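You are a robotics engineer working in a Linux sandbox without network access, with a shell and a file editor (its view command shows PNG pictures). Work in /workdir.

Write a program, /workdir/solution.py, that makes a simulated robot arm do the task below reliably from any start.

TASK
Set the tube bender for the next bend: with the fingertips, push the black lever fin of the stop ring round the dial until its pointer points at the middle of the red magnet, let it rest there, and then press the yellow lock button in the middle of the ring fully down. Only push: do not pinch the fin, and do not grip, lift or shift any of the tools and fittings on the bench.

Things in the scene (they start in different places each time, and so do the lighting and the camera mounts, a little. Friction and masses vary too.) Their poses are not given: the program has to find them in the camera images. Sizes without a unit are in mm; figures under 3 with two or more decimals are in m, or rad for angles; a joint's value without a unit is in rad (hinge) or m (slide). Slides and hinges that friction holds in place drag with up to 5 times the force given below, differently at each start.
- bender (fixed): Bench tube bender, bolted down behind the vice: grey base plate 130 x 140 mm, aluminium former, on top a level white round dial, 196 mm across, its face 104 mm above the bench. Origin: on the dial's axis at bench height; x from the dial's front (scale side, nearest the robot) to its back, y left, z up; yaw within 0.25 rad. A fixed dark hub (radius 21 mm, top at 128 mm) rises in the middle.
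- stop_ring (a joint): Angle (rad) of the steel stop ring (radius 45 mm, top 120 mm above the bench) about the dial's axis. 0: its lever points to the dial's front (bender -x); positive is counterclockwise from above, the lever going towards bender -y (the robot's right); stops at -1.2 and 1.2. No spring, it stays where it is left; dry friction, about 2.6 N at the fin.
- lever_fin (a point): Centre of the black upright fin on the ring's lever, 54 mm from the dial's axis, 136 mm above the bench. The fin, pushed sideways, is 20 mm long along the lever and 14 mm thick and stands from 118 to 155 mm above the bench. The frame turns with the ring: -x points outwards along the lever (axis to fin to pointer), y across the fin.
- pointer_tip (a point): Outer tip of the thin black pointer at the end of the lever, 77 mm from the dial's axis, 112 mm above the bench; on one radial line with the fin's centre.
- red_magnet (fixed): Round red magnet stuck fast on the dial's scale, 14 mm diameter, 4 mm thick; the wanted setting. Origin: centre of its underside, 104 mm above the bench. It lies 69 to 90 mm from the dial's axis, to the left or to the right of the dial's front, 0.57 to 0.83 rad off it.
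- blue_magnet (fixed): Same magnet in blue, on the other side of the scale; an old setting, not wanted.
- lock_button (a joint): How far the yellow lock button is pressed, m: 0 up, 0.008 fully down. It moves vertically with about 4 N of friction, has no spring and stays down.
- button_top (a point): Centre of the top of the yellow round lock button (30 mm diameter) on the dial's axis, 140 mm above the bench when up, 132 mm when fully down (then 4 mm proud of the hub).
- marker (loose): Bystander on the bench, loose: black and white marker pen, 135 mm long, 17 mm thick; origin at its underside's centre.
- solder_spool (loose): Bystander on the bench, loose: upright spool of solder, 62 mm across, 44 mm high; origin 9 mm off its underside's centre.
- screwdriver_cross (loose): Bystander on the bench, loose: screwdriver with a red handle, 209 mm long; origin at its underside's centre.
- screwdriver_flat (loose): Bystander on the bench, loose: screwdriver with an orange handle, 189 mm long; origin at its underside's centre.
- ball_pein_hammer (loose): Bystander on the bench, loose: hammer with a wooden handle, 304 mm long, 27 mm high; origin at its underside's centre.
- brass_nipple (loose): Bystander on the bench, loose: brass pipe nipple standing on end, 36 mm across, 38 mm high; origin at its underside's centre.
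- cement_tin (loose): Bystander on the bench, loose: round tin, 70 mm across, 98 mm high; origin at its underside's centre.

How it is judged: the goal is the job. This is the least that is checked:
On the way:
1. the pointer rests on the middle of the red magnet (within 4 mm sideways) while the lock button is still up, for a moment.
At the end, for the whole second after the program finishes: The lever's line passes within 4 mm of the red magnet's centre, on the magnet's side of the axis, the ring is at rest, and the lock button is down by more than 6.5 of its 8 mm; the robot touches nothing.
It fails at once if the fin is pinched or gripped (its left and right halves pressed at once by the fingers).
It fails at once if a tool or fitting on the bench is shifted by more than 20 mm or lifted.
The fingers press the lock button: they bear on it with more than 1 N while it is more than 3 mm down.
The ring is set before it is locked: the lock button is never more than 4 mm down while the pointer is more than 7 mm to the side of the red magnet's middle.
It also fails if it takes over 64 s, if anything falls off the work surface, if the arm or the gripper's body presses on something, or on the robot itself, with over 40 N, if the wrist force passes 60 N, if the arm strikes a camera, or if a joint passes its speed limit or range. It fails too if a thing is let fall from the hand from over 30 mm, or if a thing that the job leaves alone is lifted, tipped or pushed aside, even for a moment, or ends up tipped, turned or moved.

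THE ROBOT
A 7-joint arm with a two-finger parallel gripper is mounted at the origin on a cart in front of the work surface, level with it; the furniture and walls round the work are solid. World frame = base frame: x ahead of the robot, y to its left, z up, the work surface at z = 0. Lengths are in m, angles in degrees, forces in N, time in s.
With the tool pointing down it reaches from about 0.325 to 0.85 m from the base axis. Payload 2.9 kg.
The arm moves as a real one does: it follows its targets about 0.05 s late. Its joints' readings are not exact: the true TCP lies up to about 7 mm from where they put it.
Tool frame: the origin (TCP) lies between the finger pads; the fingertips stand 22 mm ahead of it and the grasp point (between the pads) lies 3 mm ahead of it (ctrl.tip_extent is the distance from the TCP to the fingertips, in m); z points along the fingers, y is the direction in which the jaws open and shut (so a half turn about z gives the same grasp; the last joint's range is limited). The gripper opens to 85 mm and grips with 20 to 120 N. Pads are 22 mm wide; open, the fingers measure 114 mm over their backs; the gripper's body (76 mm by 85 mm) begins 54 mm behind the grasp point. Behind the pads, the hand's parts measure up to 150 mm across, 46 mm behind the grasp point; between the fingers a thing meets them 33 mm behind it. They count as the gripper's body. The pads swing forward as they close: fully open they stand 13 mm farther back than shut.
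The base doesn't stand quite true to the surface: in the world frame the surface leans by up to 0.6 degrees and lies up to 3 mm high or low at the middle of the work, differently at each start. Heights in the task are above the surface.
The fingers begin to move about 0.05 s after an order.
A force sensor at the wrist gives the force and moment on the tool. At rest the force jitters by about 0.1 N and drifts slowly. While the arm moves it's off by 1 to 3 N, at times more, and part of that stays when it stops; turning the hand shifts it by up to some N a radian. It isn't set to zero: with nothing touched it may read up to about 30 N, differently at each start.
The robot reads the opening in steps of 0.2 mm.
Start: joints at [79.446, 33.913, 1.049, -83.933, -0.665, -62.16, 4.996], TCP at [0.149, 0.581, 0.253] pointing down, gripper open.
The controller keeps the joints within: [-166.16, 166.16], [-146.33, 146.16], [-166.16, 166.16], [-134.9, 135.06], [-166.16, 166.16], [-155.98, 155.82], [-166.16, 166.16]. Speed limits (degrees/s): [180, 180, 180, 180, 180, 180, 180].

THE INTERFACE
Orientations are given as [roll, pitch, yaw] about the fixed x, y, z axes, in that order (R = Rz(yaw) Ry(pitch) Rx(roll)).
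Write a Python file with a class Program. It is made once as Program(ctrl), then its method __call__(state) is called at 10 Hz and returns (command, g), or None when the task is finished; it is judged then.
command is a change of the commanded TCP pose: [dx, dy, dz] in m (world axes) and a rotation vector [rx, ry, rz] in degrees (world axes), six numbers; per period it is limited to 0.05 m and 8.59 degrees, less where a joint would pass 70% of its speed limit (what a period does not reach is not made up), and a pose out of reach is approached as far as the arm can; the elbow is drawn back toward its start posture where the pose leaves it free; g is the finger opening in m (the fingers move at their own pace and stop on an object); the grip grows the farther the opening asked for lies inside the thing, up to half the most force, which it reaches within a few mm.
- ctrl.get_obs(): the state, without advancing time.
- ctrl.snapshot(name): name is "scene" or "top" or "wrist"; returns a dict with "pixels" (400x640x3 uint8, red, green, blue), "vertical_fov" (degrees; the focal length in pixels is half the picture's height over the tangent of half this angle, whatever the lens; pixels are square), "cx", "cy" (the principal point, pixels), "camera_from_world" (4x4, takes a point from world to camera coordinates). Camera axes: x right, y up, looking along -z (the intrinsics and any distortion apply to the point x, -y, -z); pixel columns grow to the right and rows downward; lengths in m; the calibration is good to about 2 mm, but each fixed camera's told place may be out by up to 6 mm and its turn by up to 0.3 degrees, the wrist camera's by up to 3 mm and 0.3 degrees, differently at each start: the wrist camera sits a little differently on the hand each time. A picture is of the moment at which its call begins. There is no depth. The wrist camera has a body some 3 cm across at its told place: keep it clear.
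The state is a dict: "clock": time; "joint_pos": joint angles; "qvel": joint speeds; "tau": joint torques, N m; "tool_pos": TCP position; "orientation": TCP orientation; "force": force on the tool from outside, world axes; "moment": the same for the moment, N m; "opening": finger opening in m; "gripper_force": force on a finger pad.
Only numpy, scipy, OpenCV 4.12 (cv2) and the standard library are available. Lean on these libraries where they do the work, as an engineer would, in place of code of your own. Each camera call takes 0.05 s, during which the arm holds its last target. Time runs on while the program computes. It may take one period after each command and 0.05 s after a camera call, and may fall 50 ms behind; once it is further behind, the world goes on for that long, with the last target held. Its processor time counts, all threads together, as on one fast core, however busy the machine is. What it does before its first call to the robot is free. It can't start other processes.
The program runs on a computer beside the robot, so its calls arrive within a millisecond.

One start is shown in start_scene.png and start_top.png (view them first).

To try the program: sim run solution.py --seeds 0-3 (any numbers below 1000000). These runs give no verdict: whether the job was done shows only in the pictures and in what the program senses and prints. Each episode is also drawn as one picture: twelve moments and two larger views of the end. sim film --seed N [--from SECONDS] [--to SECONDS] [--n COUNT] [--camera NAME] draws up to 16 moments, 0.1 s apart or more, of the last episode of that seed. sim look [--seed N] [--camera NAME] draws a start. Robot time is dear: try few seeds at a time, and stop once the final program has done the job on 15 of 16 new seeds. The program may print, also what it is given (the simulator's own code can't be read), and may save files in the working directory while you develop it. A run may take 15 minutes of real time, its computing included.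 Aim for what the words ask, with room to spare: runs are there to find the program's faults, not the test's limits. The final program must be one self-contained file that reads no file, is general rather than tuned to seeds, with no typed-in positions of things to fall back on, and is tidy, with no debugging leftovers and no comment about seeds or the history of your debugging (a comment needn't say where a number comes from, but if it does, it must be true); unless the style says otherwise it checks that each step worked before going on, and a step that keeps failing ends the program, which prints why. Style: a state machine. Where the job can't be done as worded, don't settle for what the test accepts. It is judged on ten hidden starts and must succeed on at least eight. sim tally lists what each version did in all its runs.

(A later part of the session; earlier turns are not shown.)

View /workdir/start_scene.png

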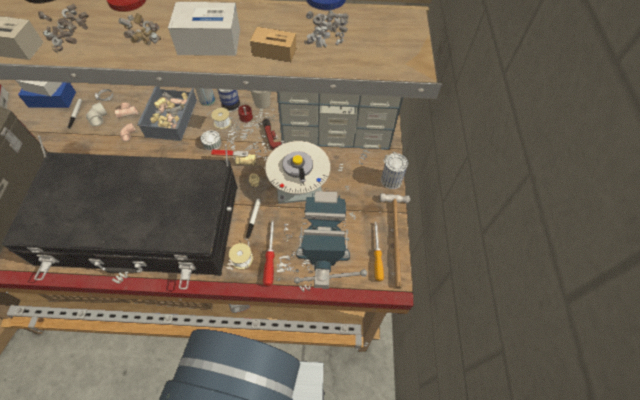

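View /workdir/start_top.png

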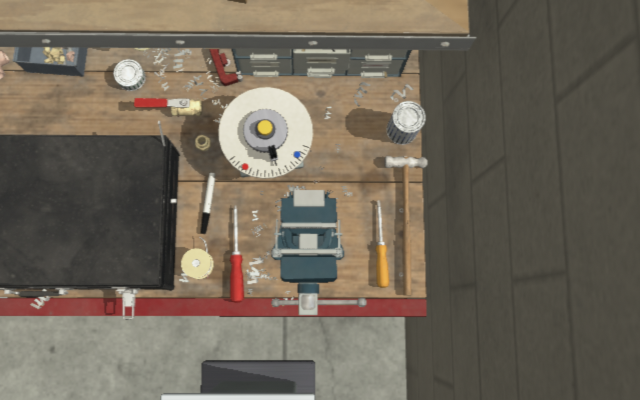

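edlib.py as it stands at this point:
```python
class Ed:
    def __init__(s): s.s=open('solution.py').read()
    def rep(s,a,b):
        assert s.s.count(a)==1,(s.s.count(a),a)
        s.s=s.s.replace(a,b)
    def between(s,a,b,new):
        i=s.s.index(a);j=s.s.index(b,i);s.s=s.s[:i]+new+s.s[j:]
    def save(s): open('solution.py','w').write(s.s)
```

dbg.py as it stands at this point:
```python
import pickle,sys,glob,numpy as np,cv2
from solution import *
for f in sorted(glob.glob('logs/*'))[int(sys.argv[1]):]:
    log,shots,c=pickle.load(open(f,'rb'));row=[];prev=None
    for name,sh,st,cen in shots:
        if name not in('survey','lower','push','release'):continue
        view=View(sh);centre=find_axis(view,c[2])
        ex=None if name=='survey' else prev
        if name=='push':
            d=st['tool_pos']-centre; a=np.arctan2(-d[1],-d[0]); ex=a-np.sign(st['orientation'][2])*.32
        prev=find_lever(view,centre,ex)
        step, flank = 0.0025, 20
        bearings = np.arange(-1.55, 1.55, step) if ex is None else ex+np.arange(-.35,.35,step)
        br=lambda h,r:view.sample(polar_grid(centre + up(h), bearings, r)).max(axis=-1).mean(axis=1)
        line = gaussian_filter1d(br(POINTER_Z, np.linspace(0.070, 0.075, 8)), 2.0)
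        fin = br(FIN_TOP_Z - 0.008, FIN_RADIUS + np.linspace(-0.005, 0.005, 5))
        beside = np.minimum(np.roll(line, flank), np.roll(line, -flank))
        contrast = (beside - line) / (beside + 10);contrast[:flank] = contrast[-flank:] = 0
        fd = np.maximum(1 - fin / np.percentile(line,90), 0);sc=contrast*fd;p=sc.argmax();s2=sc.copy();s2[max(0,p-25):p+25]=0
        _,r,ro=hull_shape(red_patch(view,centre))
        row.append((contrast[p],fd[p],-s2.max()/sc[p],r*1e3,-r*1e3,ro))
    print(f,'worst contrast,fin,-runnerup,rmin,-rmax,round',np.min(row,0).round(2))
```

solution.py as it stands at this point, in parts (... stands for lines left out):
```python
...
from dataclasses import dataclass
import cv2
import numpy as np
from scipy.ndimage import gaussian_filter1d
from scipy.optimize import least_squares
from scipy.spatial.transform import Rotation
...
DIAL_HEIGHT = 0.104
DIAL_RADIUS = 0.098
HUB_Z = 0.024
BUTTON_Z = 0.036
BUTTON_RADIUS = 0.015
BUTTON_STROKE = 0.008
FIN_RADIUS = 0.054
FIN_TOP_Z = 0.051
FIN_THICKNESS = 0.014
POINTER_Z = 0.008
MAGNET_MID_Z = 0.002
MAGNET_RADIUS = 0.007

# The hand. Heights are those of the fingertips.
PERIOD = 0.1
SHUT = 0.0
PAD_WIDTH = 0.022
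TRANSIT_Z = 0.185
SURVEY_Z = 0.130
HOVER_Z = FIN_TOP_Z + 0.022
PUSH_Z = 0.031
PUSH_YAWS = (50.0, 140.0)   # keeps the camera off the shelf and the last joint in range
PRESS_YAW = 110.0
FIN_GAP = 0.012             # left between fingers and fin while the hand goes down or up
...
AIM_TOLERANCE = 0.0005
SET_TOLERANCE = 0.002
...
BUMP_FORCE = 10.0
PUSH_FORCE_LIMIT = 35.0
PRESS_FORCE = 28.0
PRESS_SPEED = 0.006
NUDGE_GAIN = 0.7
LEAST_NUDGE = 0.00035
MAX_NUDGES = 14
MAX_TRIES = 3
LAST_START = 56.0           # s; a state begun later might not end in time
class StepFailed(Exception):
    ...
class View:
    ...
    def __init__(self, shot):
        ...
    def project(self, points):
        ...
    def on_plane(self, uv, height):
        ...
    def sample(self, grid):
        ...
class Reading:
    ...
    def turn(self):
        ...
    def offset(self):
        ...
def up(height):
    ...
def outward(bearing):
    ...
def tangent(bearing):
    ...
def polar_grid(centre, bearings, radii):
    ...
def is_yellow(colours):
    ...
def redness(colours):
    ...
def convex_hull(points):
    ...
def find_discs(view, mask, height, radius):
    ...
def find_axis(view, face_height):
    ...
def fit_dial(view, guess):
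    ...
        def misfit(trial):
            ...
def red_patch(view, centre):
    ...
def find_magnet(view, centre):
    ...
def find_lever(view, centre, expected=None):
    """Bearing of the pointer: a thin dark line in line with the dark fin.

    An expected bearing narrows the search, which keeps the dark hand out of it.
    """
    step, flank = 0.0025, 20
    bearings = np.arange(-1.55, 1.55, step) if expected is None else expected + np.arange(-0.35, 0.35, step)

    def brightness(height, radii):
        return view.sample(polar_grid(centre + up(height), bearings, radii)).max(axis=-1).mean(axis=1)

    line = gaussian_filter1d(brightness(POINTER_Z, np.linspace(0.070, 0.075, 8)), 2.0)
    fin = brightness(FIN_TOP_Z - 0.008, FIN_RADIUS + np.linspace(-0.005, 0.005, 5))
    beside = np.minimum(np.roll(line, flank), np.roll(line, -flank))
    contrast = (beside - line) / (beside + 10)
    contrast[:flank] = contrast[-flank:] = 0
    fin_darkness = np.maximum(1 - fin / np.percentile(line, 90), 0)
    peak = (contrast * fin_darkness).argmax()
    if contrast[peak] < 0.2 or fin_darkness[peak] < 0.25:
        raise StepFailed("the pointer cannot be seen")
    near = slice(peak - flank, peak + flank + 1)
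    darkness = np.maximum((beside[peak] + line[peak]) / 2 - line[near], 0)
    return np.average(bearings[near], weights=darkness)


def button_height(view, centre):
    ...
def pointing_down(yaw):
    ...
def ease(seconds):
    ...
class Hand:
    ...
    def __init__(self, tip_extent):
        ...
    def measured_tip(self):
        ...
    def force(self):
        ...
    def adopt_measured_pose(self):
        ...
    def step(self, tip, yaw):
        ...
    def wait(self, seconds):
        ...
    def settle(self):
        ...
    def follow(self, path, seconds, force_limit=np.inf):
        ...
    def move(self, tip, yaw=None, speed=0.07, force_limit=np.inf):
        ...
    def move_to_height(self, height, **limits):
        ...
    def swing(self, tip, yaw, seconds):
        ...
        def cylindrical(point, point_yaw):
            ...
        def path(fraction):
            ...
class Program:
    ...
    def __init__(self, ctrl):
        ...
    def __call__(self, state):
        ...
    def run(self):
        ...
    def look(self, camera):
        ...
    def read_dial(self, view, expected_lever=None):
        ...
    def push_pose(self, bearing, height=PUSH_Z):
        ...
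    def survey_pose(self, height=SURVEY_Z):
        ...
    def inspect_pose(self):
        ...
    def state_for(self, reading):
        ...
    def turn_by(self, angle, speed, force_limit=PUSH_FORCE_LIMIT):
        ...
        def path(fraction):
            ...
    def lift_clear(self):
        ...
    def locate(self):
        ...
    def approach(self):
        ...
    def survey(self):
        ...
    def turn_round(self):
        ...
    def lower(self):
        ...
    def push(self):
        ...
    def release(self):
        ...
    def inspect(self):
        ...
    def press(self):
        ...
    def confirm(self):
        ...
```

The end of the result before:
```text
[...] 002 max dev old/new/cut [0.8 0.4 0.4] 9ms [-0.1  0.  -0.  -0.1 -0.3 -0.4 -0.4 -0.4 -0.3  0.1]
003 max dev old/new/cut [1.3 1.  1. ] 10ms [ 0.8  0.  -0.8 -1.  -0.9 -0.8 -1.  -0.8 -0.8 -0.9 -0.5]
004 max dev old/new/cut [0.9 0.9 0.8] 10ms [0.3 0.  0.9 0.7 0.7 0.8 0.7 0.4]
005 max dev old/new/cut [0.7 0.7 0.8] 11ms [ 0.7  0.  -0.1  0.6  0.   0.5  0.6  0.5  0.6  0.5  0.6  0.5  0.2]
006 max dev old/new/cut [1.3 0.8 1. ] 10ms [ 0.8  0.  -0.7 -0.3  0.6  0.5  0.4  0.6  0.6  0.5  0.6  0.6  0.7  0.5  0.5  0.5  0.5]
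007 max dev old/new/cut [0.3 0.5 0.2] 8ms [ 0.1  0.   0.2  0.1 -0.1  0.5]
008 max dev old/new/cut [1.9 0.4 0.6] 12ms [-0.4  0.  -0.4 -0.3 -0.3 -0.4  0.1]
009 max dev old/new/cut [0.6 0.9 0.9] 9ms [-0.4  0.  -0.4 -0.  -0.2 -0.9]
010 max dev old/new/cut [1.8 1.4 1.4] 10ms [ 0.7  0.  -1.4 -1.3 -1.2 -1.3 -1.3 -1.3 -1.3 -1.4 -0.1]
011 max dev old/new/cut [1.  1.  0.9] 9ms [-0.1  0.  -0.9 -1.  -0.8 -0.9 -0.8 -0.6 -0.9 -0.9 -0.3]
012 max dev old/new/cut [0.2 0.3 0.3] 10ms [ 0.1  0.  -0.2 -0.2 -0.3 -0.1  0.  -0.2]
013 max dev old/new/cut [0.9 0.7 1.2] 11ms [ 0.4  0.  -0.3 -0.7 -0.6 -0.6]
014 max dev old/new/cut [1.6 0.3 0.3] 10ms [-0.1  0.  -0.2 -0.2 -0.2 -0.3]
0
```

```bash
cd /workdir; cat > ed.py <<'E'
from edlib import Ed
e=Ed()
e.rep("    bearings = np.arange(-1.55, 1.55, step) if expected is None else expected + np.arange(-0.35, 0.35, step)\n",
"    middle, span = (0.0, 1.55) if expected is None else (expected, 0.35)\n    bearings = np.arange(middle - span, middle + span, step)\n")
e.rep('''        return view.sample(polar_grid(centre + up(height), bearings, radii)).max(axis=-1).mean(axis=1)
''','''        # The brightest channel, in which the magnets are as light as the dial.
        colours = view.sample(polar_grid(centre + up(height), bearings, radii))
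        return colours.max(axis=-1).mean(axis=1)
''')
e.rep("# The hand. Heights are those of the fingertips.","# The hand. Heights named *_Z are the fingertips', above the dial's face.")
e.save()
E
python3 ed.py; cat solution.py; python3 dbg.py 13 2>&1 | tail -1
```

```text
"""Set the tube bender's stop ring to the red magnet, then press its lock button.

The shut fingertips do all the pushing. The top camera finds the dial; everything finer
is measured with the wrist camera, which is held ahead of the fin so that it sees the
pointer and the magnet in the same picture.

Lengths are in m. Bearings about the dial's axis are in rad, counterclockwise from above
and zero towards the robot (world -x). The hand's yaw is in degrees.
"""
from dataclasses import dataclass

import cv2
import numpy as np
from scipy.ndimage import gaussian_filter1d
from scipy.optimize import least_squares
from scipy.spatial.transform import Rotation

# The bender. Heights named *_Z are above the dial's face.
DIAL_HEIGHT = 0.104
DIAL_RADIUS = 0.098
HUB_Z = 0.024
BUTTON_Z = 0.036
BUTTON_RADIUS = 0.015
BUTTON_STROKE = 0.008
FIN_RADIUS = 0.054
FIN_TOP_Z = 0.051
FIN_THICKNESS = 0.014
POINTER_Z = 0.008
MAGNET_MID_Z = 0.002
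MAGNET_RADIUS = 0.007

# The hand. Heights named *_Z are the fingertips', above the dial's face.
PERIOD = 0.1
SHUT = 0.0
PAD_WIDTH = 0.022
TRANSIT_Z = 0.185
SURVEY_Z = 0.130
HOVER_Z = FIN_TOP_Z + 0.022
PUSH_Z = 0.031
PUSH_YAWS = (50.0, 140.0)   # keeps the camera off the shelf and the last joint in range
PRESS_YAW = 110.0
FIN_GAP = 0.012             # left between fingers and fin while the hand goes down or up

# Pointer to magnet, sideways.
AIM_TOLERANCE = 0.0005
SET_TOLERANCE = 0.002

# Forces, N. Friction reaches 13 N at the fin and 20 N at the button.
BUMP_FORCE = 10.0
PUSH_FORCE_LIMIT = 35.0
PRESS_FORCE = 28.0

PRESS_SPEED = 0.006
NUDGE_GAIN = 0.7
LEAST_NUDGE = 0.00035
MAX_NUDGES = 14
MAX_TRIES = 3
LAST_START = 56.0           # s; a state begun later might not end in time


class StepFailed(Exception):
    """A step did not do what it should; the message says why."""


# ---------------------------------------------------------------- vision

class View:
    """One camera picture with its calibration."""

    def __init__(self, shot):
        self.pixels = np.ascontiguousarray(shot["pixels"])
        self.focal = len(self.pixels) / 2 / np.tan(np.radians(shot["vertical_fov"]) / 2)
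        self.principal = np.array([shot["cx"], shot["cy"]])
        # Turned to the usual optical axes: x right, y down, z ahead.
        self.rotation = np.diag([1.0, -1.0, -1.0]) @ np.asarray(shot["camera_from_world"])[:3, :3]
        self.origin = np.linalg.inv(shot["camera_from_world"])[:3, 3]

    def project(self, points):
        local = (points - self.origin) @ self.rotation.T
        return self.principal + self.focal * local[..., :2] / local[..., 2:]

    def on_plane(self, uv, height):
        """World points at the given height that the pixels look at."""
        flat = (np.asarray(uv, float) - self.principal) / self.focal
        rays = np.concatenate([flat, np.ones_like(flat[..., :1])], axis=-1) @ self.rotation
        return self.origin + rays * (height - self.origin[2]) / rays[..., 2:]

    def sample(self, grid):
        """Colours at a 2-D grid of world points."""
        uv = self.project(grid).astype(np.float32)
        return cv2.remap(self.pixels, uv, None, cv2.INTER_LINEAR,
                         borderMode=cv2.BORDER_REPLICATE).astype(np.float32)


@dataclass
class Reading:
    """Where the lever and the red magnet stand on the dial."""
    lever: float
    magnet: float
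    magnet_distance: float

    @property
    def turn(self):
        return self.magnet - self.lever

    @property
    def offset(self):
        return self.magnet_distance * np.sin(self.turn)


def up(height):
    return np.array([0.0, 0.0, height])


def outward(bearing):
    return np.stack([-np.cos(bearing), -np.sin(bearing), np.zeros_like(bearing)], axis=-1)


def tangent(bearing):
    return outward(bearing + np.pi / 2)


def polar_grid(centre, bearings, radii):
    return centre + outward(bearings)[:, None] * radii[None, :, None]


def is_yellow(colours):
    hsv = cv2.cvtColor(colours.astype(np.uint8), cv2.COLOR_RGB2HSV)
    return cv2.inRange(hsv, (18, 85, 35), (40, 255, 255)) > 0


def redness(colours):
    """High on pure red in light or shade; near zero on white, black and wood."""
    red, green, blue = np.moveaxis(colours, -1, 0)
    return (red - green - np.abs(green - blue)) / (red + green + 30)


def convex_hull(points):
    return points[cv2.convexHull(points.astype(np.float32), returnPoints=False).ravel()]


def find_discs(view, mask, height, radius):
    """Centres of the mask's blobs that look like a disc of this radius at this height."""
    mask = cv2.morphologyEx(mask.astype(np.uint8), cv2.MORPH_OPEN, np.ones((3, 3), np.uint8))
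    centres = []
    for contour in cv2.findContours(mask, cv2.RETR_EXTERNAL, cv2.CHAIN_APPROX_NONE)[0]:
        if len(contour) < 20:
            continue
        outline = convex_hull(view.on_plane(contour[:, 0], height)[:, :2])
        shape = cv2.moments(outline.astype(np.float32))
        if 0.7 * radius < np.sqrt(shape["m00"] / np.pi) < 1.4 * radius:
            middle = np.array([shape["m10"], shape["m01"]]) / shape["m00"]
            if shape["m00"] > 0.6 * np.pi * np.linalg.norm(outline - middle, axis=1).max() ** 2:
                centres.append(np.array([*middle, height]))
    return centres


def find_axis(view, face_height):
    """Middle of the dial's face, from the yellow button that has a white dial round it."""
    waist = (HUB_Z + BUTTON_Z) / 2
    best, best_share = None, 0.5
    for button in find_discs(view, is_yellow(view.pixels), face_height + waist, BUTTON_RADIUS):
        centre = button - up(waist)
        colours = view.sample(polar_grid(centre, np.linspace(-np.pi, np.pi, 48, endpoint=False),
                                         np.linspace(0.060, 0.085, 4)))
        value = colours.max(axis=-1)
        share = np.mean((colours.min(axis=-1) > 0.7 * value) & (value > 40))
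        if share > best_share:
            best, best_share = centre, share
    if best is None:
        raise StepFailed("no yellow button on a white dial in view")
    return best


def fit_dial(view, guess):
    """Middle of the dial's face in three dimensions, from its rim."""
    centre = guess
    bearings = np.linspace(-np.pi, np.pi, 120, endpoint=False)
    for band in (0.010, 0.004):
        radii = DIAL_RADIUS + np.arange(-band, band, 0.00025)
        blue = view.sample(polar_grid(centre, bearings, radii))[..., 2]
        fall = -gaussian_filter1d(blue, 2.0, axis=1, order=1, mode="nearest")
        edge = centre + outward(bearings) * radii[fall.argmax(axis=1), None]
        rim = view.project(edge[fall.max(axis=1) > 1.0])

        def misfit(trial):
            return np.linalg.norm(view.on_plane(rim, trial[2]) - trial, axis=1) - DIAL_RADIUS

        if len(rim) < len(bearings) / 3:
            raise StepFailed("the dial's rim is hidden")
        fit = least_squares(misfit, centre, loss="cauchy", f_scale=band / 8, x_scale=0.01)
        centre = fit.x
    if np.sum(np.abs(fit.fun) < 0.001) < len(bearings) / 3 or abs(centre[2] - DIAL_HEIGHT) > 0.02:
        raise StepFailed("the dial's rim does not fit its known size and height")
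    return centre


def red_patch(view, centre):
    """Points (x, y from the axis) of the red patch on the dial's front half."""
    steps = np.arange(-0.1, 0.1, 0.0005)
    x, y = np.meshgrid(steps[steps < 0], steps)
    grid = centre + np.stack([x, y, np.full_like(x, MAGNET_MID_Z)], axis=-1)
    distance = np.hypot(x, y)
    red = cv2.GaussianBlur(redness(view.sample(grid)), (0, 0), 1.0)
    red[(distance < 0.055) | (distance > DIAL_RADIUS + 0.003)] = 0
    peak = np.unravel_index(red.argmax(), red.shape)
    if red[peak] < 0.15:
        raise StepFailed("no red magnet on the dial")
    inside = (red > 0.33 * red[peak]) & (np.hypot(x - x[peak], y - y[peak]) < 2.3 * MAGNET_RADIUS)
    return np.stack([x[inside], y[inside]], axis=-1)


def find_magnet(view, centre):
    """Bearing and distance of the red magnet.

    The lever may hide part of it, so a circle of its size is fitted to what shows of its edge.
    """
    edge = convex_hull(red_patch(view, centre))
    middle = edge.mean(axis=0)
    for scale in (0.001, 0.0003):
        fit = least_squares(lambda trial: np.linalg.norm(edge - trial, axis=1) - MAGNET_RADIUS,
                            middle, loss="cauchy", f_scale=scale, x_scale=0.001, gtol=None)
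        middle = fit.x
    if np.sum(np.abs(fit.fun) < 0.0008) < max(6, len(edge) / 3):
        raise StepFailed("the red patch on the dial is not shaped like the magnet")
    return np.arctan2(-middle[1], -middle[0]), np.hypot(*middle)


def find_lever(view, centre, expected=None):
    """Bearing of the pointer: a thin dark line in line with the dark fin.

    An expected bearing narrows the search, which keeps the dark hand out of it.
    """
    step, flank = 0.0025, 20
    middle, span = (0.0, 1.55) if expected is None else (expected, 0.35)
    bearings = np.arange(middle - span, middle + span, step)

    def brightness(height, radii):
        # The brightest channel, in which the magnets are as light as the dial.
        colours = view.sample(polar_grid(centre + up(height), bearings, radii))
        return colours.max(axis=-1).mean(axis=1)

    line = gaussian_filter1d(brightness(POINTER_Z, np.linspace(0.070, 0.075, 8)), 2.0)
    fin = brightness(FIN_TOP_Z - 0.008, FIN_RADIUS + np.linspace(-0.005, 0.005, 5))
    beside = np.minimum(np.roll(line, flank), np.roll(line, -flank))
    contrast = (beside - line) / (beside + 10)
    contrast[:flank] = contrast[-flank:] = 0
    fin_darkness = np.maximum(1 - fin / np.percentile(line, 90), 0)
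    peak = (contrast * fin_darkness).argmax()
    if contrast[peak] < 0.2 or fin_darkness[peak] < 0.25:
        raise StepFailed("the pointer cannot be seen")
    near = slice(peak - flank, peak + flank + 1)
    darkness = np.maximum((beside[peak] + line[peak]) / 2 - line[near], 0)
    return np.average(bearings[near], weights=darkness)


def button_height(view, centre):
    """Height of the button's top above the hub: seen aslant, its far edge shifts with that."""
    base = centre + up(HUB_Z)
    away = (base - view.origin) * [1, 1, 0]
    distance, camera_height = np.linalg.norm(away), view.origin[2] - base[2]
    along = away / distance
    steps = np.arange(0.0, 0.026, 0.00005)
    colours = view.sample(base + steps[:, None, None] * along
                          + np.linspace(-0.003, 0.003, 13)[None, :, None] * np.cross(up(1.0), along))
    if is_yellow(colours).mean() < 0.4:
        raise StepFailed("the button cannot be seen")
    tint = (colours[..., 1] - colours[..., 2]).mean(axis=1)
    # Half the level of the button's shaded part, in case a shadow's edge lies across it.
    far_edge = steps[tint > 0.5 * np.percentile(tint[steps < 0.012], 10)][-1]
    return camera_height * (far_edge - BUTTON_RADIUS) / (distance + far_edge)


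# ---------------------------------------------------------------- motion

def pointing_down(yaw):
    return Rotation.from_euler("xyz", [180.0, 0.0, yaw], degrees=True)


def ease(seconds):
    """Fractions of a smooth move, one for each period."""
    count = max(2, int(np.ceil(seconds / PERIOD)))
    t = np.arange(1, count + 1) / count
    return t ** 3 * (10 - 15 * t + 6 * t ** 2)


class Hand:
    """Moves the shut fingertips, pointing down. Its motions are generators of commands."""

    def __init__(self, tip_extent):
        self.tip_extent = tip_extent
        self.state = None
        self.tip = self.yaw = self.rotation = None      # the commanded pose
        self.force_zero = np.zeros(3)

    @property
    def measured_tip(self):
        return np.asarray(self.state["tool_pos"]) - up(self.tip_extent)

    @property
    def force(self):
        return np.asarray(self.state["force"]) - self.force_zero

    def adopt_measured_pose(self):
        self.tip = self.measured_tip
        self.yaw = self.state["orientation"][2]
        self.rotation = Rotation.from_euler("xyz", self.state["orientation"], degrees=True)

    def step(self, tip, yaw):
        rotation = pointing_down(yaw)
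        command = np.r_[tip - self.tip, (rotation * self.rotation.inv()).as_rotvec(degrees=True)]
        self.tip, self.yaw, self.rotation = tip, yaw, rotation
        return command

    def wait(self, seconds):
        for _ in range(round(seconds / PERIOD)):
            yield np.zeros(6)

    def settle(self):
        """Wait for the arm to stop swaying, then zero the force. The hand must be free."""
        tips, forces = [], []
        while len(tips) < 15 and (len(tips) < 4 or np.ptp(tips[-4:], axis=0).max() > 0.0006):
            yield np.zeros(6)
            tips.append(self.measured_tip)
            forces.append(self.state["force"])
        self.force_zero = np.mean(forces[-4:], axis=0)

    def follow(self, path, seconds, force_limit=np.inf):
        """Follow path(fraction) -> (tip, yaw)."""
        for fraction in ease(seconds):
            yield self.step(*path(fraction))
            if np.linalg.norm(self.force) > force_limit:
                raise StepFailed(f"the hand met {np.linalg.norm(self.force):.0f} N")

    def move(self, tip, yaw=None, speed=0.07, force_limit=np.inf):
        start, start_yaw = self.tip, self.yaw
        turn = 0.0 if yaw is None else yaw - start_yaw
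        seconds = 0.5 + max(np.linalg.norm(tip - start) / speed, abs(turn) / 45)
        yield from self.follow(lambda f: (start + f * (tip - start), start_yaw + f * turn),
                               seconds, force_limit)

    def move_to_height(self, height, **limits):
        yield from self.move(np.r_[self.tip[:2], height], **limits)

    def swing(self, tip, yaw, seconds):
        """Go round the robot's base, which keeps the hand within its reach."""
        def cylindrical(point, point_yaw):
            return np.array([np.hypot(*point[:2]), np.arctan2(point[1], point[0]), point[2], point_yaw])

        start, end = cylindrical(self.tip, self.yaw), cylindrical(tip, yaw)

        def path(fraction):
            radius, angle, height, hand_yaw = start + fraction * (end - start)
            return np.array([radius * np.cos(angle), radius * np.sin(angle), height]), hand_yaw

        yield from self.follow(path, seconds)


# ---------------------------------------------------------------- the job

class Program:
    """State machine. A state is a generator of commands that returns the next state.

    locate -> approach -> survey -> lower -> push -> release -> inspect -> press -> confirm

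    If the pointer has come to rest off the magnet, release leads back to lower, by way of
    turn_round when the fin must be pushed from its other side.

    A state that raises StepFailed is followed by the state that `recovery` names for it,
    with the hand lifted clear first, until it has failed MAX_TRIES times.
    """

    def __init__(self, ctrl):
        self.ctrl = ctrl
        self.hand = Hand(ctrl.tip_extent)
        self.centre = None      # middle of the dial's face
        self.reading = None
        self.button_up_height = None
        self.sense = 1.0        # +1 while pushing counterclockwise, -1 clockwise
        self.bearing = 0.0      # the lever bearing that the hand's pose is meant for
        self.pushes = 0
        self.recovery = {
            self.locate: self.locate, self.approach: self.approach, self.survey: self.survey,
            self.turn_round: self.survey, self.lower: self.survey, self.push: self.survey,
            self.release: self.survey, self.inspect: self.inspect, self.press: self.confirm,
            self.confirm: self.press,
        }
        self.commands = self.run()

    def __call__(self, state):
        self.hand.state = state
        command = next(self.commands, None)
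        return None if command is None else (command, SHUT)

    def run(self):
        self.hand.adopt_measured_pose()
        failures = dict.fromkeys(self.recovery, 0)
        state = self.locate
        while state is not None:
            if self.hand.state["clock"] > LAST_START:
                print(f"Giving up before {state.__name__}: out of time.")
                yield from self.lift_clear()
                return
            try:
                state = yield from state()
            except StepFailed as reason:
                print(f"{state.__name__} failed: {reason}.")
                failures[state] += 1
                yield from self.lift_clear()
                if failures[state] == MAX_TRIES:
                    print(f"Giving up: {state.__name__} failed {MAX_TRIES} times.")
                    return
                state = self.recovery[state]

    # -- helpers

    def look(self, camera):
        return View(self.ctrl.snapshot(camera))

    def read_dial(self, view, expected_lever=None):
        """Measure lever and magnet about the axis as this same picture shows it."""
        centre = find_axis(view, self.centre[2])
        self.reading = Reading(find_lever(view, centre, expected_lever), *find_magnet(view, centre))
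        return self.reading

    def push_pose(self, bearing, height=PUSH_Z):
        """The pose in which the fingers' sides lie against a fin at this bearing."""
        ahead = self.sense * tangent(bearing)
        tip = (self.centre + FIN_RADIUS * outward(bearing)
               - (FIN_THICKNESS + PAD_WIDTH) / 2 * ahead + up(height))
        yaw = -self.sense * np.clip(90 - self.sense * np.degrees(bearing), *PUSH_YAWS)
        return tip, yaw

    def survey_pose(self, height=SURVEY_Z):
        """The whole dial is in view, and the camera clears the shelf at any yaw."""
        return self.centre + [-0.075, 0.04 * self.sense, height], -90.0 * self.sense

    def inspect_pose(self):
        """Above the button, set back so that the fingers do not hide it."""
        return self.centre + [0.0, 0.02 * self.sense, HOVER_Z], -PRESS_YAW * self.sense

    def state_for(self, reading):
        """What to do next, with the hand clear of the fin and this reading just taken."""
        if abs(reading.offset) < SET_TOLERANCE:
            return self.inspect
        if self.pushes == MAX_TRIES:
            raise StepFailed(f"the pointer is {abs(reading.offset) * 1000:.1f} mm off the magnet "
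                             f"after {self.pushes} pushes")
        return self.lower if self.sense * reading.turn > 0 else self.turn_round

    def turn_by(self, angle, speed, force_limit=PUSH_FORCE_LIMIT):
        """Carry the fingers round the dial's axis."""
        start = self.bearing

        def path(fraction):
            self.bearing = start + fraction * angle
            return self.push_pose(self.bearing)

        yield from self.hand.follow(path, 0.3 + abs(angle) * FIN_RADIUS / speed, force_limit)

    def lift_clear(self):
        """Take the load off the fingers and raise them above the fin."""
        hand = self.hand
        if self.centre is not None and hand.tip[2] < self.centre[2] + HOVER_Z - 0.001:
            sideways = hand.force * [1, 1, 0]
            if np.linalg.norm(sideways) > BUMP_FORCE:
                yield from hand.move(hand.tip + 0.006 * sideways / np.linalg.norm(sideways))
            yield from hand.move_to_height(self.centre[2] + HOVER_Z)
        yield from hand.wait(0.2)

    # -- states

    def locate(self):
        """Find the dial and the red magnet's side of it with the top camera."""
        view = self.look("top")
        centre = find_axis(view, DIAL_HEIGHT)
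        self.sense = 1.0 if red_patch(view, centre)[:, 1].mean() < 0 else -1.0
        self.centre = centre
        yield from self.hand.wait(PERIOD)
        return self.approach

    def approach(self):
        """Swing over to the dial, high above the things on the bench."""
        yield from self.hand.move_to_height(self.centre[2] + TRANSIT_Z, speed=0.12)
        yield from self.hand.swing(*self.survey_pose(TRANSIT_Z), seconds=4.0)
        yield from self.hand.wait(0.8)
        yield from self.hand.settle()
        self.hand.adopt_measured_pose()
        if self.hand.state["opening"] > 0.003:
            raise StepFailed("the fingers did not shut")
        return self.survey

    def survey(self):
        """Measure the dial with the wrist camera and choose which way to push."""
        yield from self.hand.move(*self.survey_pose())
        yield from self.hand.settle()
        view = self.look("wrist")
        self.centre = fit_dial(view, find_axis(view, self.centre[2]))
        return self.state_for(self.read_dial(view))

    def turn_round(self):
        """Turn the hand about, well away from the shelf, to push the other way."""
        yield from self.hand.move(*self.survey_pose(), speed=0.1)
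        self.sense = -self.sense
        yield from self.hand.move(*self.survey_pose())
        return self.lower

    def lower(self):
        """Bring the fingertips down behind the fin."""
        hand = self.hand
        gap = self.sense * FIN_GAP / FIN_RADIUS
        yield from hand.move(*self.push_pose(self.reading.lever - gap, HOVER_Z))
        yield from hand.settle()
        view = self.look("wrist")
        self.centre = find_axis(view, self.centre[2])
        self.bearing = self.read_dial(view, self.reading.lever).lever - gap
        yield from hand.move(*self.push_pose(self.bearing), speed=0.035, force_limit=BUMP_FORCE)
        yield from hand.wait(0.2)
        if np.linalg.norm(hand.measured_tip - hand.tip) > 0.007:
            raise StepFailed("the fingers did not get down beside the fin")
        return self.push

    def push(self):
        """Sweep the fin to short of the magnet, then close in by nudges, looking after each."""
        hand = self.hand
        self.pushes += 1
        sweep = self.sense * (self.reading.magnet - self.bearing) - 0.007 / FIN_RADIUS
        yield from self.turn_by(self.sense * max(sweep, 0.0), speed=0.018)
        for _ in range(MAX_NUDGES):
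            yield from hand.wait(0.4)
            reading = self.read_dial(self.look("wrist"), self.bearing)
            if self.sense * reading.offset < AIM_TOLERANCE:
                return self.release
            if abs(reading.lever - self.bearing) * FIN_RADIUS > FIN_GAP:
                raise StepFailed("the fin does not follow the fingers")
            # The joints stick and then catch up, so what the arm still owes counts as pushed.
            owed = max(self.sense * tangent(self.bearing) @ (hand.tip - hand.measured_tip), 0.0)
            nudge = max(NUDGE_GAIN * (abs(reading.turn) * FIN_RADIUS - owed), LEAST_NUDGE)
            yield from self.turn_by(self.sense * nudge / FIN_RADIUS, speed=0.008)
        raise StepFailed("the pointer did not reach the magnet")

    def release(self):
        """Let go of the fin, rise, and see where the pointer rests."""
        yield from self.turn_by(-self.sense * FIN_GAP / FIN_RADIUS, speed=0.02)
        yield from self.hand.move_to_height(self.centre[2] + HOVER_Z, speed=0.05)
        yield from self.hand.wait(0.4)
        return self.state_for(self.read_dial(self.look("wrist"), self.reading.lever))

    def inspect(self):
        """Take the button's place and height from close by."""
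        yield from self.hand.move(*self.inspect_pose())
        yield from self.hand.settle()
        view = self.look("wrist")
        self.centre = find_axis(view, self.centre[2])
        self.button_up_height = button_height(view, self.centre)
        return self.press

    def press(self):
        """Press the button slowly until it stands against its stop."""
        hand = self.hand
        yield from hand.move(self.centre + up(BUTTON_Z + 0.008), speed=0.04, force_limit=BUMP_FORCE)
        yield from hand.settle()
        lowest = self.centre[2] + BUTTON_Z - BUTTON_STROKE - 0.015
        while hand.force[2] < PRESS_FORCE:
            if hand.tip[2] < lowest:
                raise StepFailed("the button's stop was not felt")
            yield hand.step(hand.tip - up(PRESS_SPEED * PERIOD), hand.yaw)
        yield from hand.move_to_height(self.centre[2] + HOVER_Z, speed=0.05)
        return self.confirm

    def confirm(self):
        """See that the button has gone down by its stroke and stayed there."""
        yield from self.hand.move(*self.inspect_pose())
        yield from self.hand.settle()
        depth = self.button_up_height - button_height(self.look("wrist"), self.centre)
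        if depth < BUTTON_STROKE - 0.0015:
            raise StepFailed(f"the button is only {depth * 1000:.1f} mm down")
        print(f"Done: pointer set {abs(self.reading.offset) * 1000:.1f} mm from the magnet's middle, "
              f"button seen {depth * 1000:.1f} mm down.")
        return None
NameError: name 'hull_shape' is not defined
```

```bash
cd /workdir; cat > ed.py <<'E'
from edlib import Ed
e=Ed()
e.rep("def turn_by(self, angle, speed, force_limit=PUSH_FORCE_LIMIT):","def turn_by(self, angle, speed):")
e.rep("FIN_RADIUS / speed, force_limit)","FIN_RADIUS / speed, PUSH_FORCE_LIMIT)")
e.save()
E
python3 ed.py
cat > marg.py <<'E'
import pickle,sys,glob,numpy as np,cv2
import solution as S
from solution import *
fits=[];ls=S.least_squares
def spy(*a,**k):
    r=ls(*a,**k);fits.append(r);return r
S.least_squares=spy
for f in sorted(glob.glob('logs/*')):
    log,shots,c=pickle.load(open(f,'rb'));sh_=[];mg=[];hs=[];n=[]
    for name,sh,st,cen in shots:
        v=View(sh);z=.104 if name=='locate' else c[2];ce=find_axis(v,z)
        n.append(len(find_discs(v,is_yellow(v.pixels),z+.03,.015)))
        col=v.sample(polar_grid(ce,np.linspace(-np.pi,np.pi,48,endpoint=False),np.linspace(.06,.085,4)));val=col.max(-1)
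        sh_.append(np.mean((col.min(-1)>.7*val)&(val>40)))
        hs.append(cv2.cvtColor(v.sample(polar_grid(ce+up(.032),np.linspace(0,6,12),np.linspace(0,.011,4))).astype(np.uint8),cv2.COLOR_RGB2HSV).reshape(-1,3))
        if name=='survey': fit_dial(v,ce);rim=np.sum(abs(fits[-1].fun)<.001)
        if name in('survey','lower','push','release'): find_magnet(v,ce);r=fits[-1].fun;mg.append(np.mean(abs(r)<.0008))
    hs=np.vstack(hs)
    print(f[5:8],f'share top {sh_[0]:.2f} min {min(sh_):.2f} discs {max(n)} rim {rim} magnet inl {min(mg):.2f} hsv',hs.min(0),hs.max(0))
E
python3 marg.py
```

```text
000 share top 0.98 min 0.84 discs 2 rim 104 magnet inl 0.60 hsv [ 25 157 104] [ 26 255 239]
001 share top 0.99 min 0.82 discs 1 rim 109 magnet inl 0.75 hsv [ 25 151 170] [ 30 255 226]
002 share top 0.98 min 0.85 discs 2 rim 115 magnet inl 0.75 hsv [ 21 155 100] [ 25 255 247]
003 share top 0.98 min 0.72 discs 2 rim 119 magnet inl 0.75 hsv [ 25 156 132] [ 28 255 236]
004 share top 0.98 min 0.82 discs 2 rim 100 magnet inl 0.65 hsv [ 21 149 116] [ 27 255 230]
005 share top 0.98 min 0.72 discs 2 rim 111 magnet inl 0.78 hsv [ 22 153 110] [ 28 255 238]
006 share top 0.98 min 0.71 discs 2 rim 119 magnet inl 0.75 hsv [ 25 156 138] [ 28 255 236]
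007 share top 0.99 min 0.79 discs 1 rim 101 magnet inl 0.79 hsv [ 24 133 112] [ 28 255 248]
008 share top 0.98 min 0.78 discs 1 rim 118 magnet inl 0.67 hsv [ 23 142 119] [ 31 252 238]
009 share top 0.98 min 0.81 discs 3 rim 110 magnet inl 0.73 hsv [ 26 137 169] [ 30 255 244]
010 share top 0.98 min 0.73 discs 2 rim 113 magnet inl 0.74 hsv [ 26 121 155] [ 32 255 240]
011 share top 0.98 min 0.80 discs 2 rim 115 magnet inl 1.00 hsv [ 23 148 116] [ 27 255 249]
012 share top 0.98 min 0.81 discs 1 rim 98 magnet inl 1.00 hsv [ 25 139  94] [ 31 255 239]
013 share top 0.98 min 0.82 discs 1 rim 100 magnet inl 0.75 hsv [ 25 141 126] [ 31 255 239]
014 share top 0.98 min 0.84 discs 1 rim 102 magnet inl 0.68 hsv [ 22 139 108] [ 27 255 238]
```

```bash
cd /workdir; sim run solution.py --seeds 2000-2007 | grep -v -e printed:
```

```text
seed 2000: ran (34.65 s)
  peaks (forces smoothed over 0.04 s; joint_speed as a share of its limit): {'wrist_N': 33.02, 'joint_speed': 0.27}
    Done: pointer set 0.4 mm from the magnet's middle, button seen 7.4 mm down.
seed 2001: ran (40.35 s)
  peaks (forces smoothed over 0.04 s; joint_speed as a share of its limit): {'wrist_N': 35.09, 'joint_speed': 0.32}
    Done: pointer set 0.3 mm from the magnet's middle, button seen 7.4 mm down.
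seed 2002: ran (34.0 s)
  peaks (forces smoothed over 0.04 s; joint_speed as a share of its limit): {'wrist_N': 34.24, 'joint_speed': 0.25}
    Done: pointer set 0.0 mm from the magnet's middle, button seen 8.0 mm down.
seed 2003: ran (32.55 s)
  peaks (forces smoothed over 0.04 s; joint_speed as a share of its limit): {'wrist_N': 33.08, 'joint_speed': 0.26}
    Done: pointer set 0.7 mm from the magnet's middle, button seen 7.6 mm down.
seed 2004: ran (35.55 s)
  peaks (forces smoothed over 0.04 s; joint_speed as a share of its limit): {'wrist_N': 36.33, 'joint_speed': 0.3}
    Done: pointer set 0.1 mm from the magnet's middle, button seen 6.7 mm down.
seed 2005: ran (37.85 s)
  peaks (forces smoothed over 0.04 s; joint_speed as a share of its limit): {'wrist_N': 35.28, 'joint_speed': 0.27}
    Done: pointer set 0.1 mm from the magnet's middle, button seen 7.3 mm down.
seed 2006: ran (40.35 s)
  peaks (forces smoothed over 0.04 s; joint_speed as a share of its limit): {'wrist_N': 32.7, 'joint_speed': 0.31}
    Done: pointer set 0.2 mm from the magnet's middle, button seen 7.3 mm down.
seed 2007: ran (37.95 s)
  peaks (forces smoothed over 0.04 s; joint_speed as a share of its limit): {'wrist_N': 36.29, 'joint_speed': 0.27}
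    Done: pointer set 0.8 mm from the magnet's middle, button seen 7.5 mm down.
seed 2000 drawn, picture: /workdir/pics/film_25_2000.png
seed 2001 drawn, picture: /workdir/pics/film_25_2001.png
seed 2002 drawn, picture: /workdir/pics/film_25_2002.png
seed 2003 drawn, picture: /workdir/pics/film_25_2003.png
seed 2004 drawn, picture: /workdir/pics/film_25_2004.png
seed 2005 drawn, picture: /workdir/pics/film_25_2005.png
seed 2006 drawn, picture: /workdir/pics/film_25_2006.png
seed 2007 drawn, picture: /workdir/pics/film_25_2007.png
8 run
```

```bash
cd /workdir; sim run solution.py --seeds 2008-2015 | grep -v -e printed: -e drawn; python3 -c "
import cv2,glob,numpy as np
fs=[glob.glob(f'pics/film_*_{s}.png')[0] for s in range(2000,2016)]
ims=[cv2.imread(f) for f in fs]
t=[cv2.resize(i[675:1085,100:510],(320,320),interpolation=cv2.INTER_AREA) for i in ims]
cv2.imwrite('m.png',np.vstack([np.hstack(t[i:i+4]) for i in range(0,16,4)]))
t=[np.hstack([i[0:225,0:300][60:190,90:230],i[450:675,900:1200][60:190,90:230]]) for i in ims]
cv2.imwrite('m2.png',cv2.resize(np.vstack([np.hstack(t[i:i+4]) for i in range(0,16,4)]),None,fx=1.4,fy=1.4,interpolation=cv2.INTER_CUBIC))
"; sim tally
```

View /workdir/m.png

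View /workdir/m2.png

```text
seed 2008: ran (36.6 s)
  peaks (forces smoothed over 0.04 s; joint_speed as a share of its limit): {'wrist_N': 35.44, 'joint_speed': 0.23}
    Done: pointer set 0.0 mm from the magnet's middle, button seen 8.1 mm down.
seed 2009: ran (40.55 s)
  peaks (forces smoothed over 0.04 s; joint_speed as a share of its limit): {'wrist_N': 34.44, 'joint_speed': 0.31}
    Done: pointer set 0.1 mm from the magnet's middle, button seen 6.8 mm down.
seed 2010: ran (43.35 s)
  peaks (forces smoothed over 0.04 s; joint_speed as a share of its limit): {'wrist_N': 33.3, 'joint_speed': 0.3}
    Done: pointer set 0.1 mm from the magnet's middle, button seen 7.4 mm down.
seed 2011: ran (36.05 s)
  peaks (forces smoothed over 0.04 s; joint_speed as a share of its limit): {'wrist_N': 33.67, 'joint_speed': 0.3}
    Done: pointer set 0.2 mm from the magnet's middle, button seen 6.9 mm down.
seed 2012: ran (35.9 s)
  peaks (forces smoothed over 0.04 s; joint_speed as a share of its limit): {'wrist_N': 32.9, 'joint_speed': 0.24}
    Done: pointer set 0.2 mm from the magnet's middle, button seen 7.9 mm down.
seed 2013: ran (35.3 s)
  peaks (forces smoothed over 0.04 s; joint_speed as a share of its limit): {'wrist_N': 34.07, 'joint_speed': 0.32}
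    Done: pointer set 0.2 mm from the magnet's middle, button seen 7.7 mm down.
seed 2014: ran (37.1 s)
  peaks (forces smoothed over 0.04 s; joint_speed as a share of its limit): {'wrist_N': 34.2, 'joint_speed': 0.3}
    Done: pointer set 0.3 mm from the magnet's middle, button seen 7.5 mm down.
seed 2015: ran (36.8 s)
  peaks (forces smoothed over 0.04 s; joint_speed as a share of its limit): {'wrist_N': 33.89, 'joint_speed': 0.28}
    Done: pointer set 0.1 mm from the magnet's middle, button seen 7.7 mm down.
8 run
version 1, probe0.py: 1 runs, on seeds 0; peak wrist force 1 N, highest fall 0 mm, largest shift of a thing to be left alone 4 mm
version 2, probe1.py: 1 runs, on seeds 0; peak wrist force 1 N, highest fall 0 mm, largest shift of a thing to be left alone 3 mm
version 3, dev.py: 1 runs, on seeds 0; peak wrist force 34 N, highest fall 0 mm, largest shift of a thing to be left alone 3 mm
version 4, dev.py: 4 runs, on seeds 11,14,19,27; peak wrist force 36 N, highest fall 0 mm, largest shift of a thing to be left alone 3 mm
version 5, devf.py: 2 runs, on seeds 1,11; peak wrist force 34 N, highest fall 0 mm, largest shift of a thing to be left alone 3 mm
version 6, dev.py: 8 runs, on seeds 12-13,100-105; peak wrist force 37 N, highest fall 0 mm, largest shift of a thing to be left alone 3 mm
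version 7, solution.py as it stands: 16 runs, on seeds 2000-2015; peak wrist force 36 N, highest fall 0 mm, largest shift of a thing to be left alone 3 mm
```

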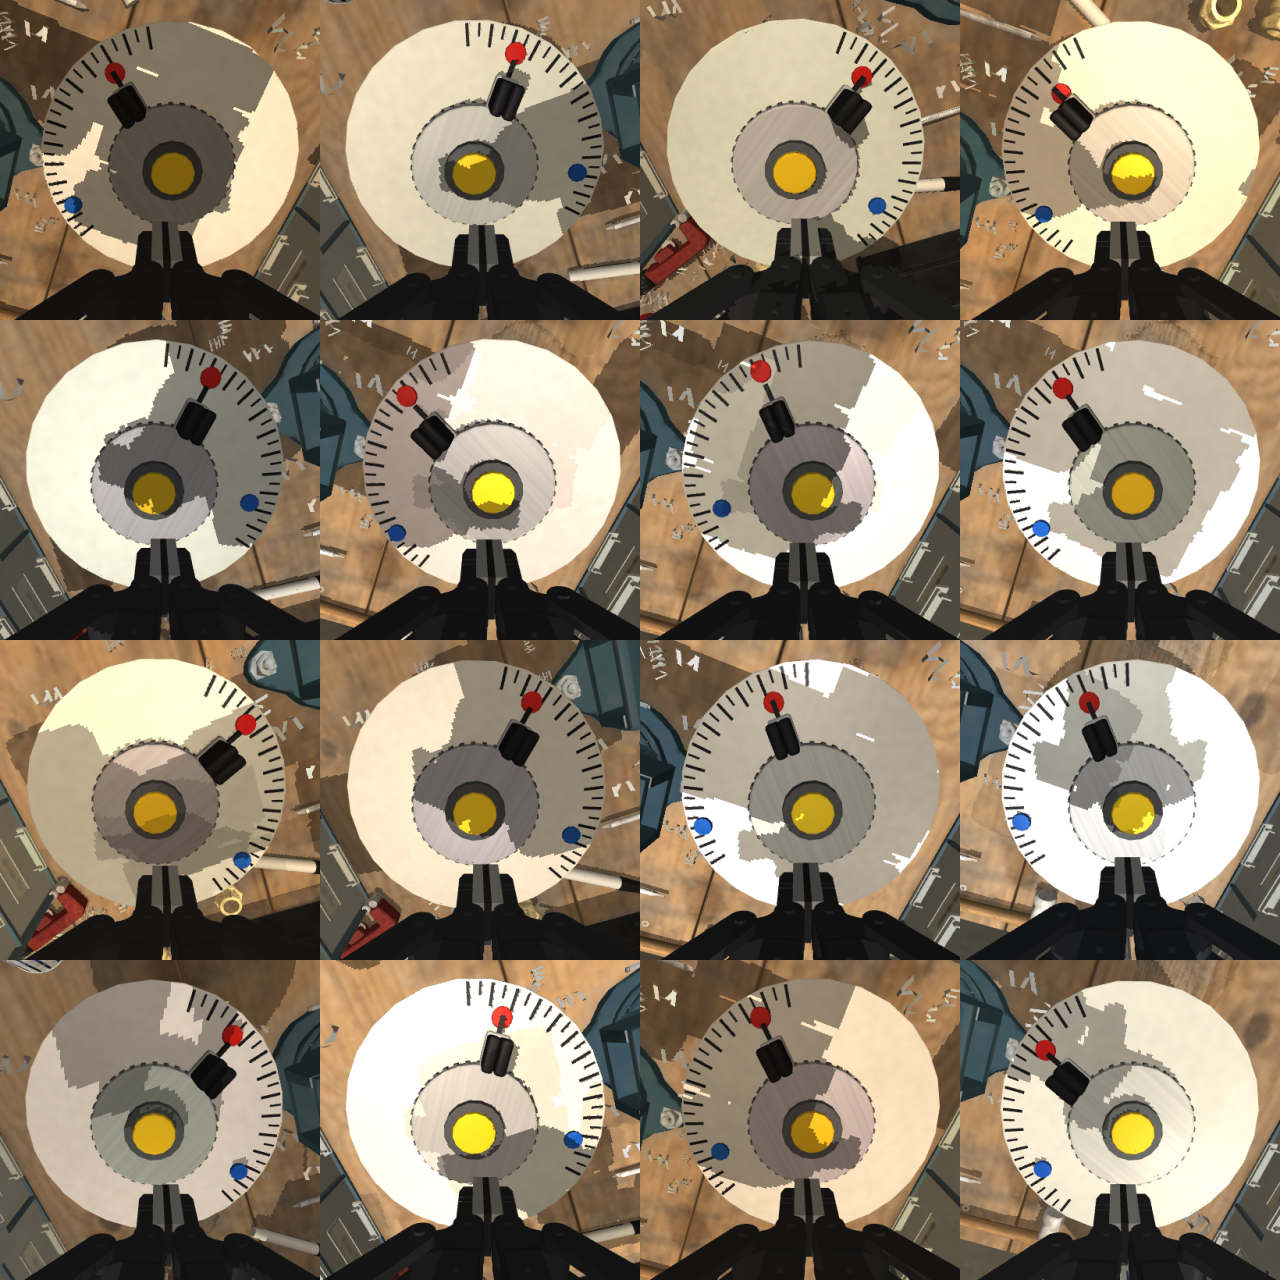

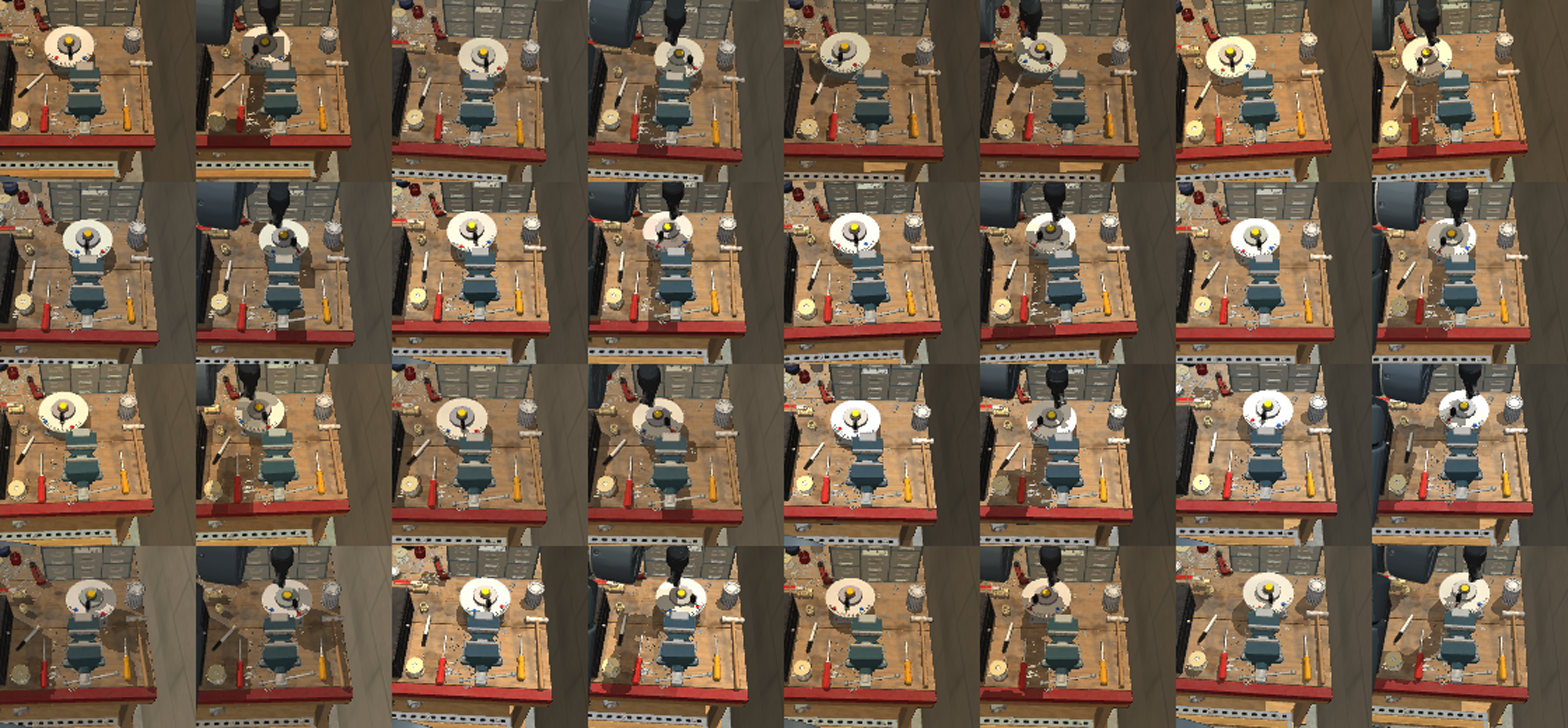

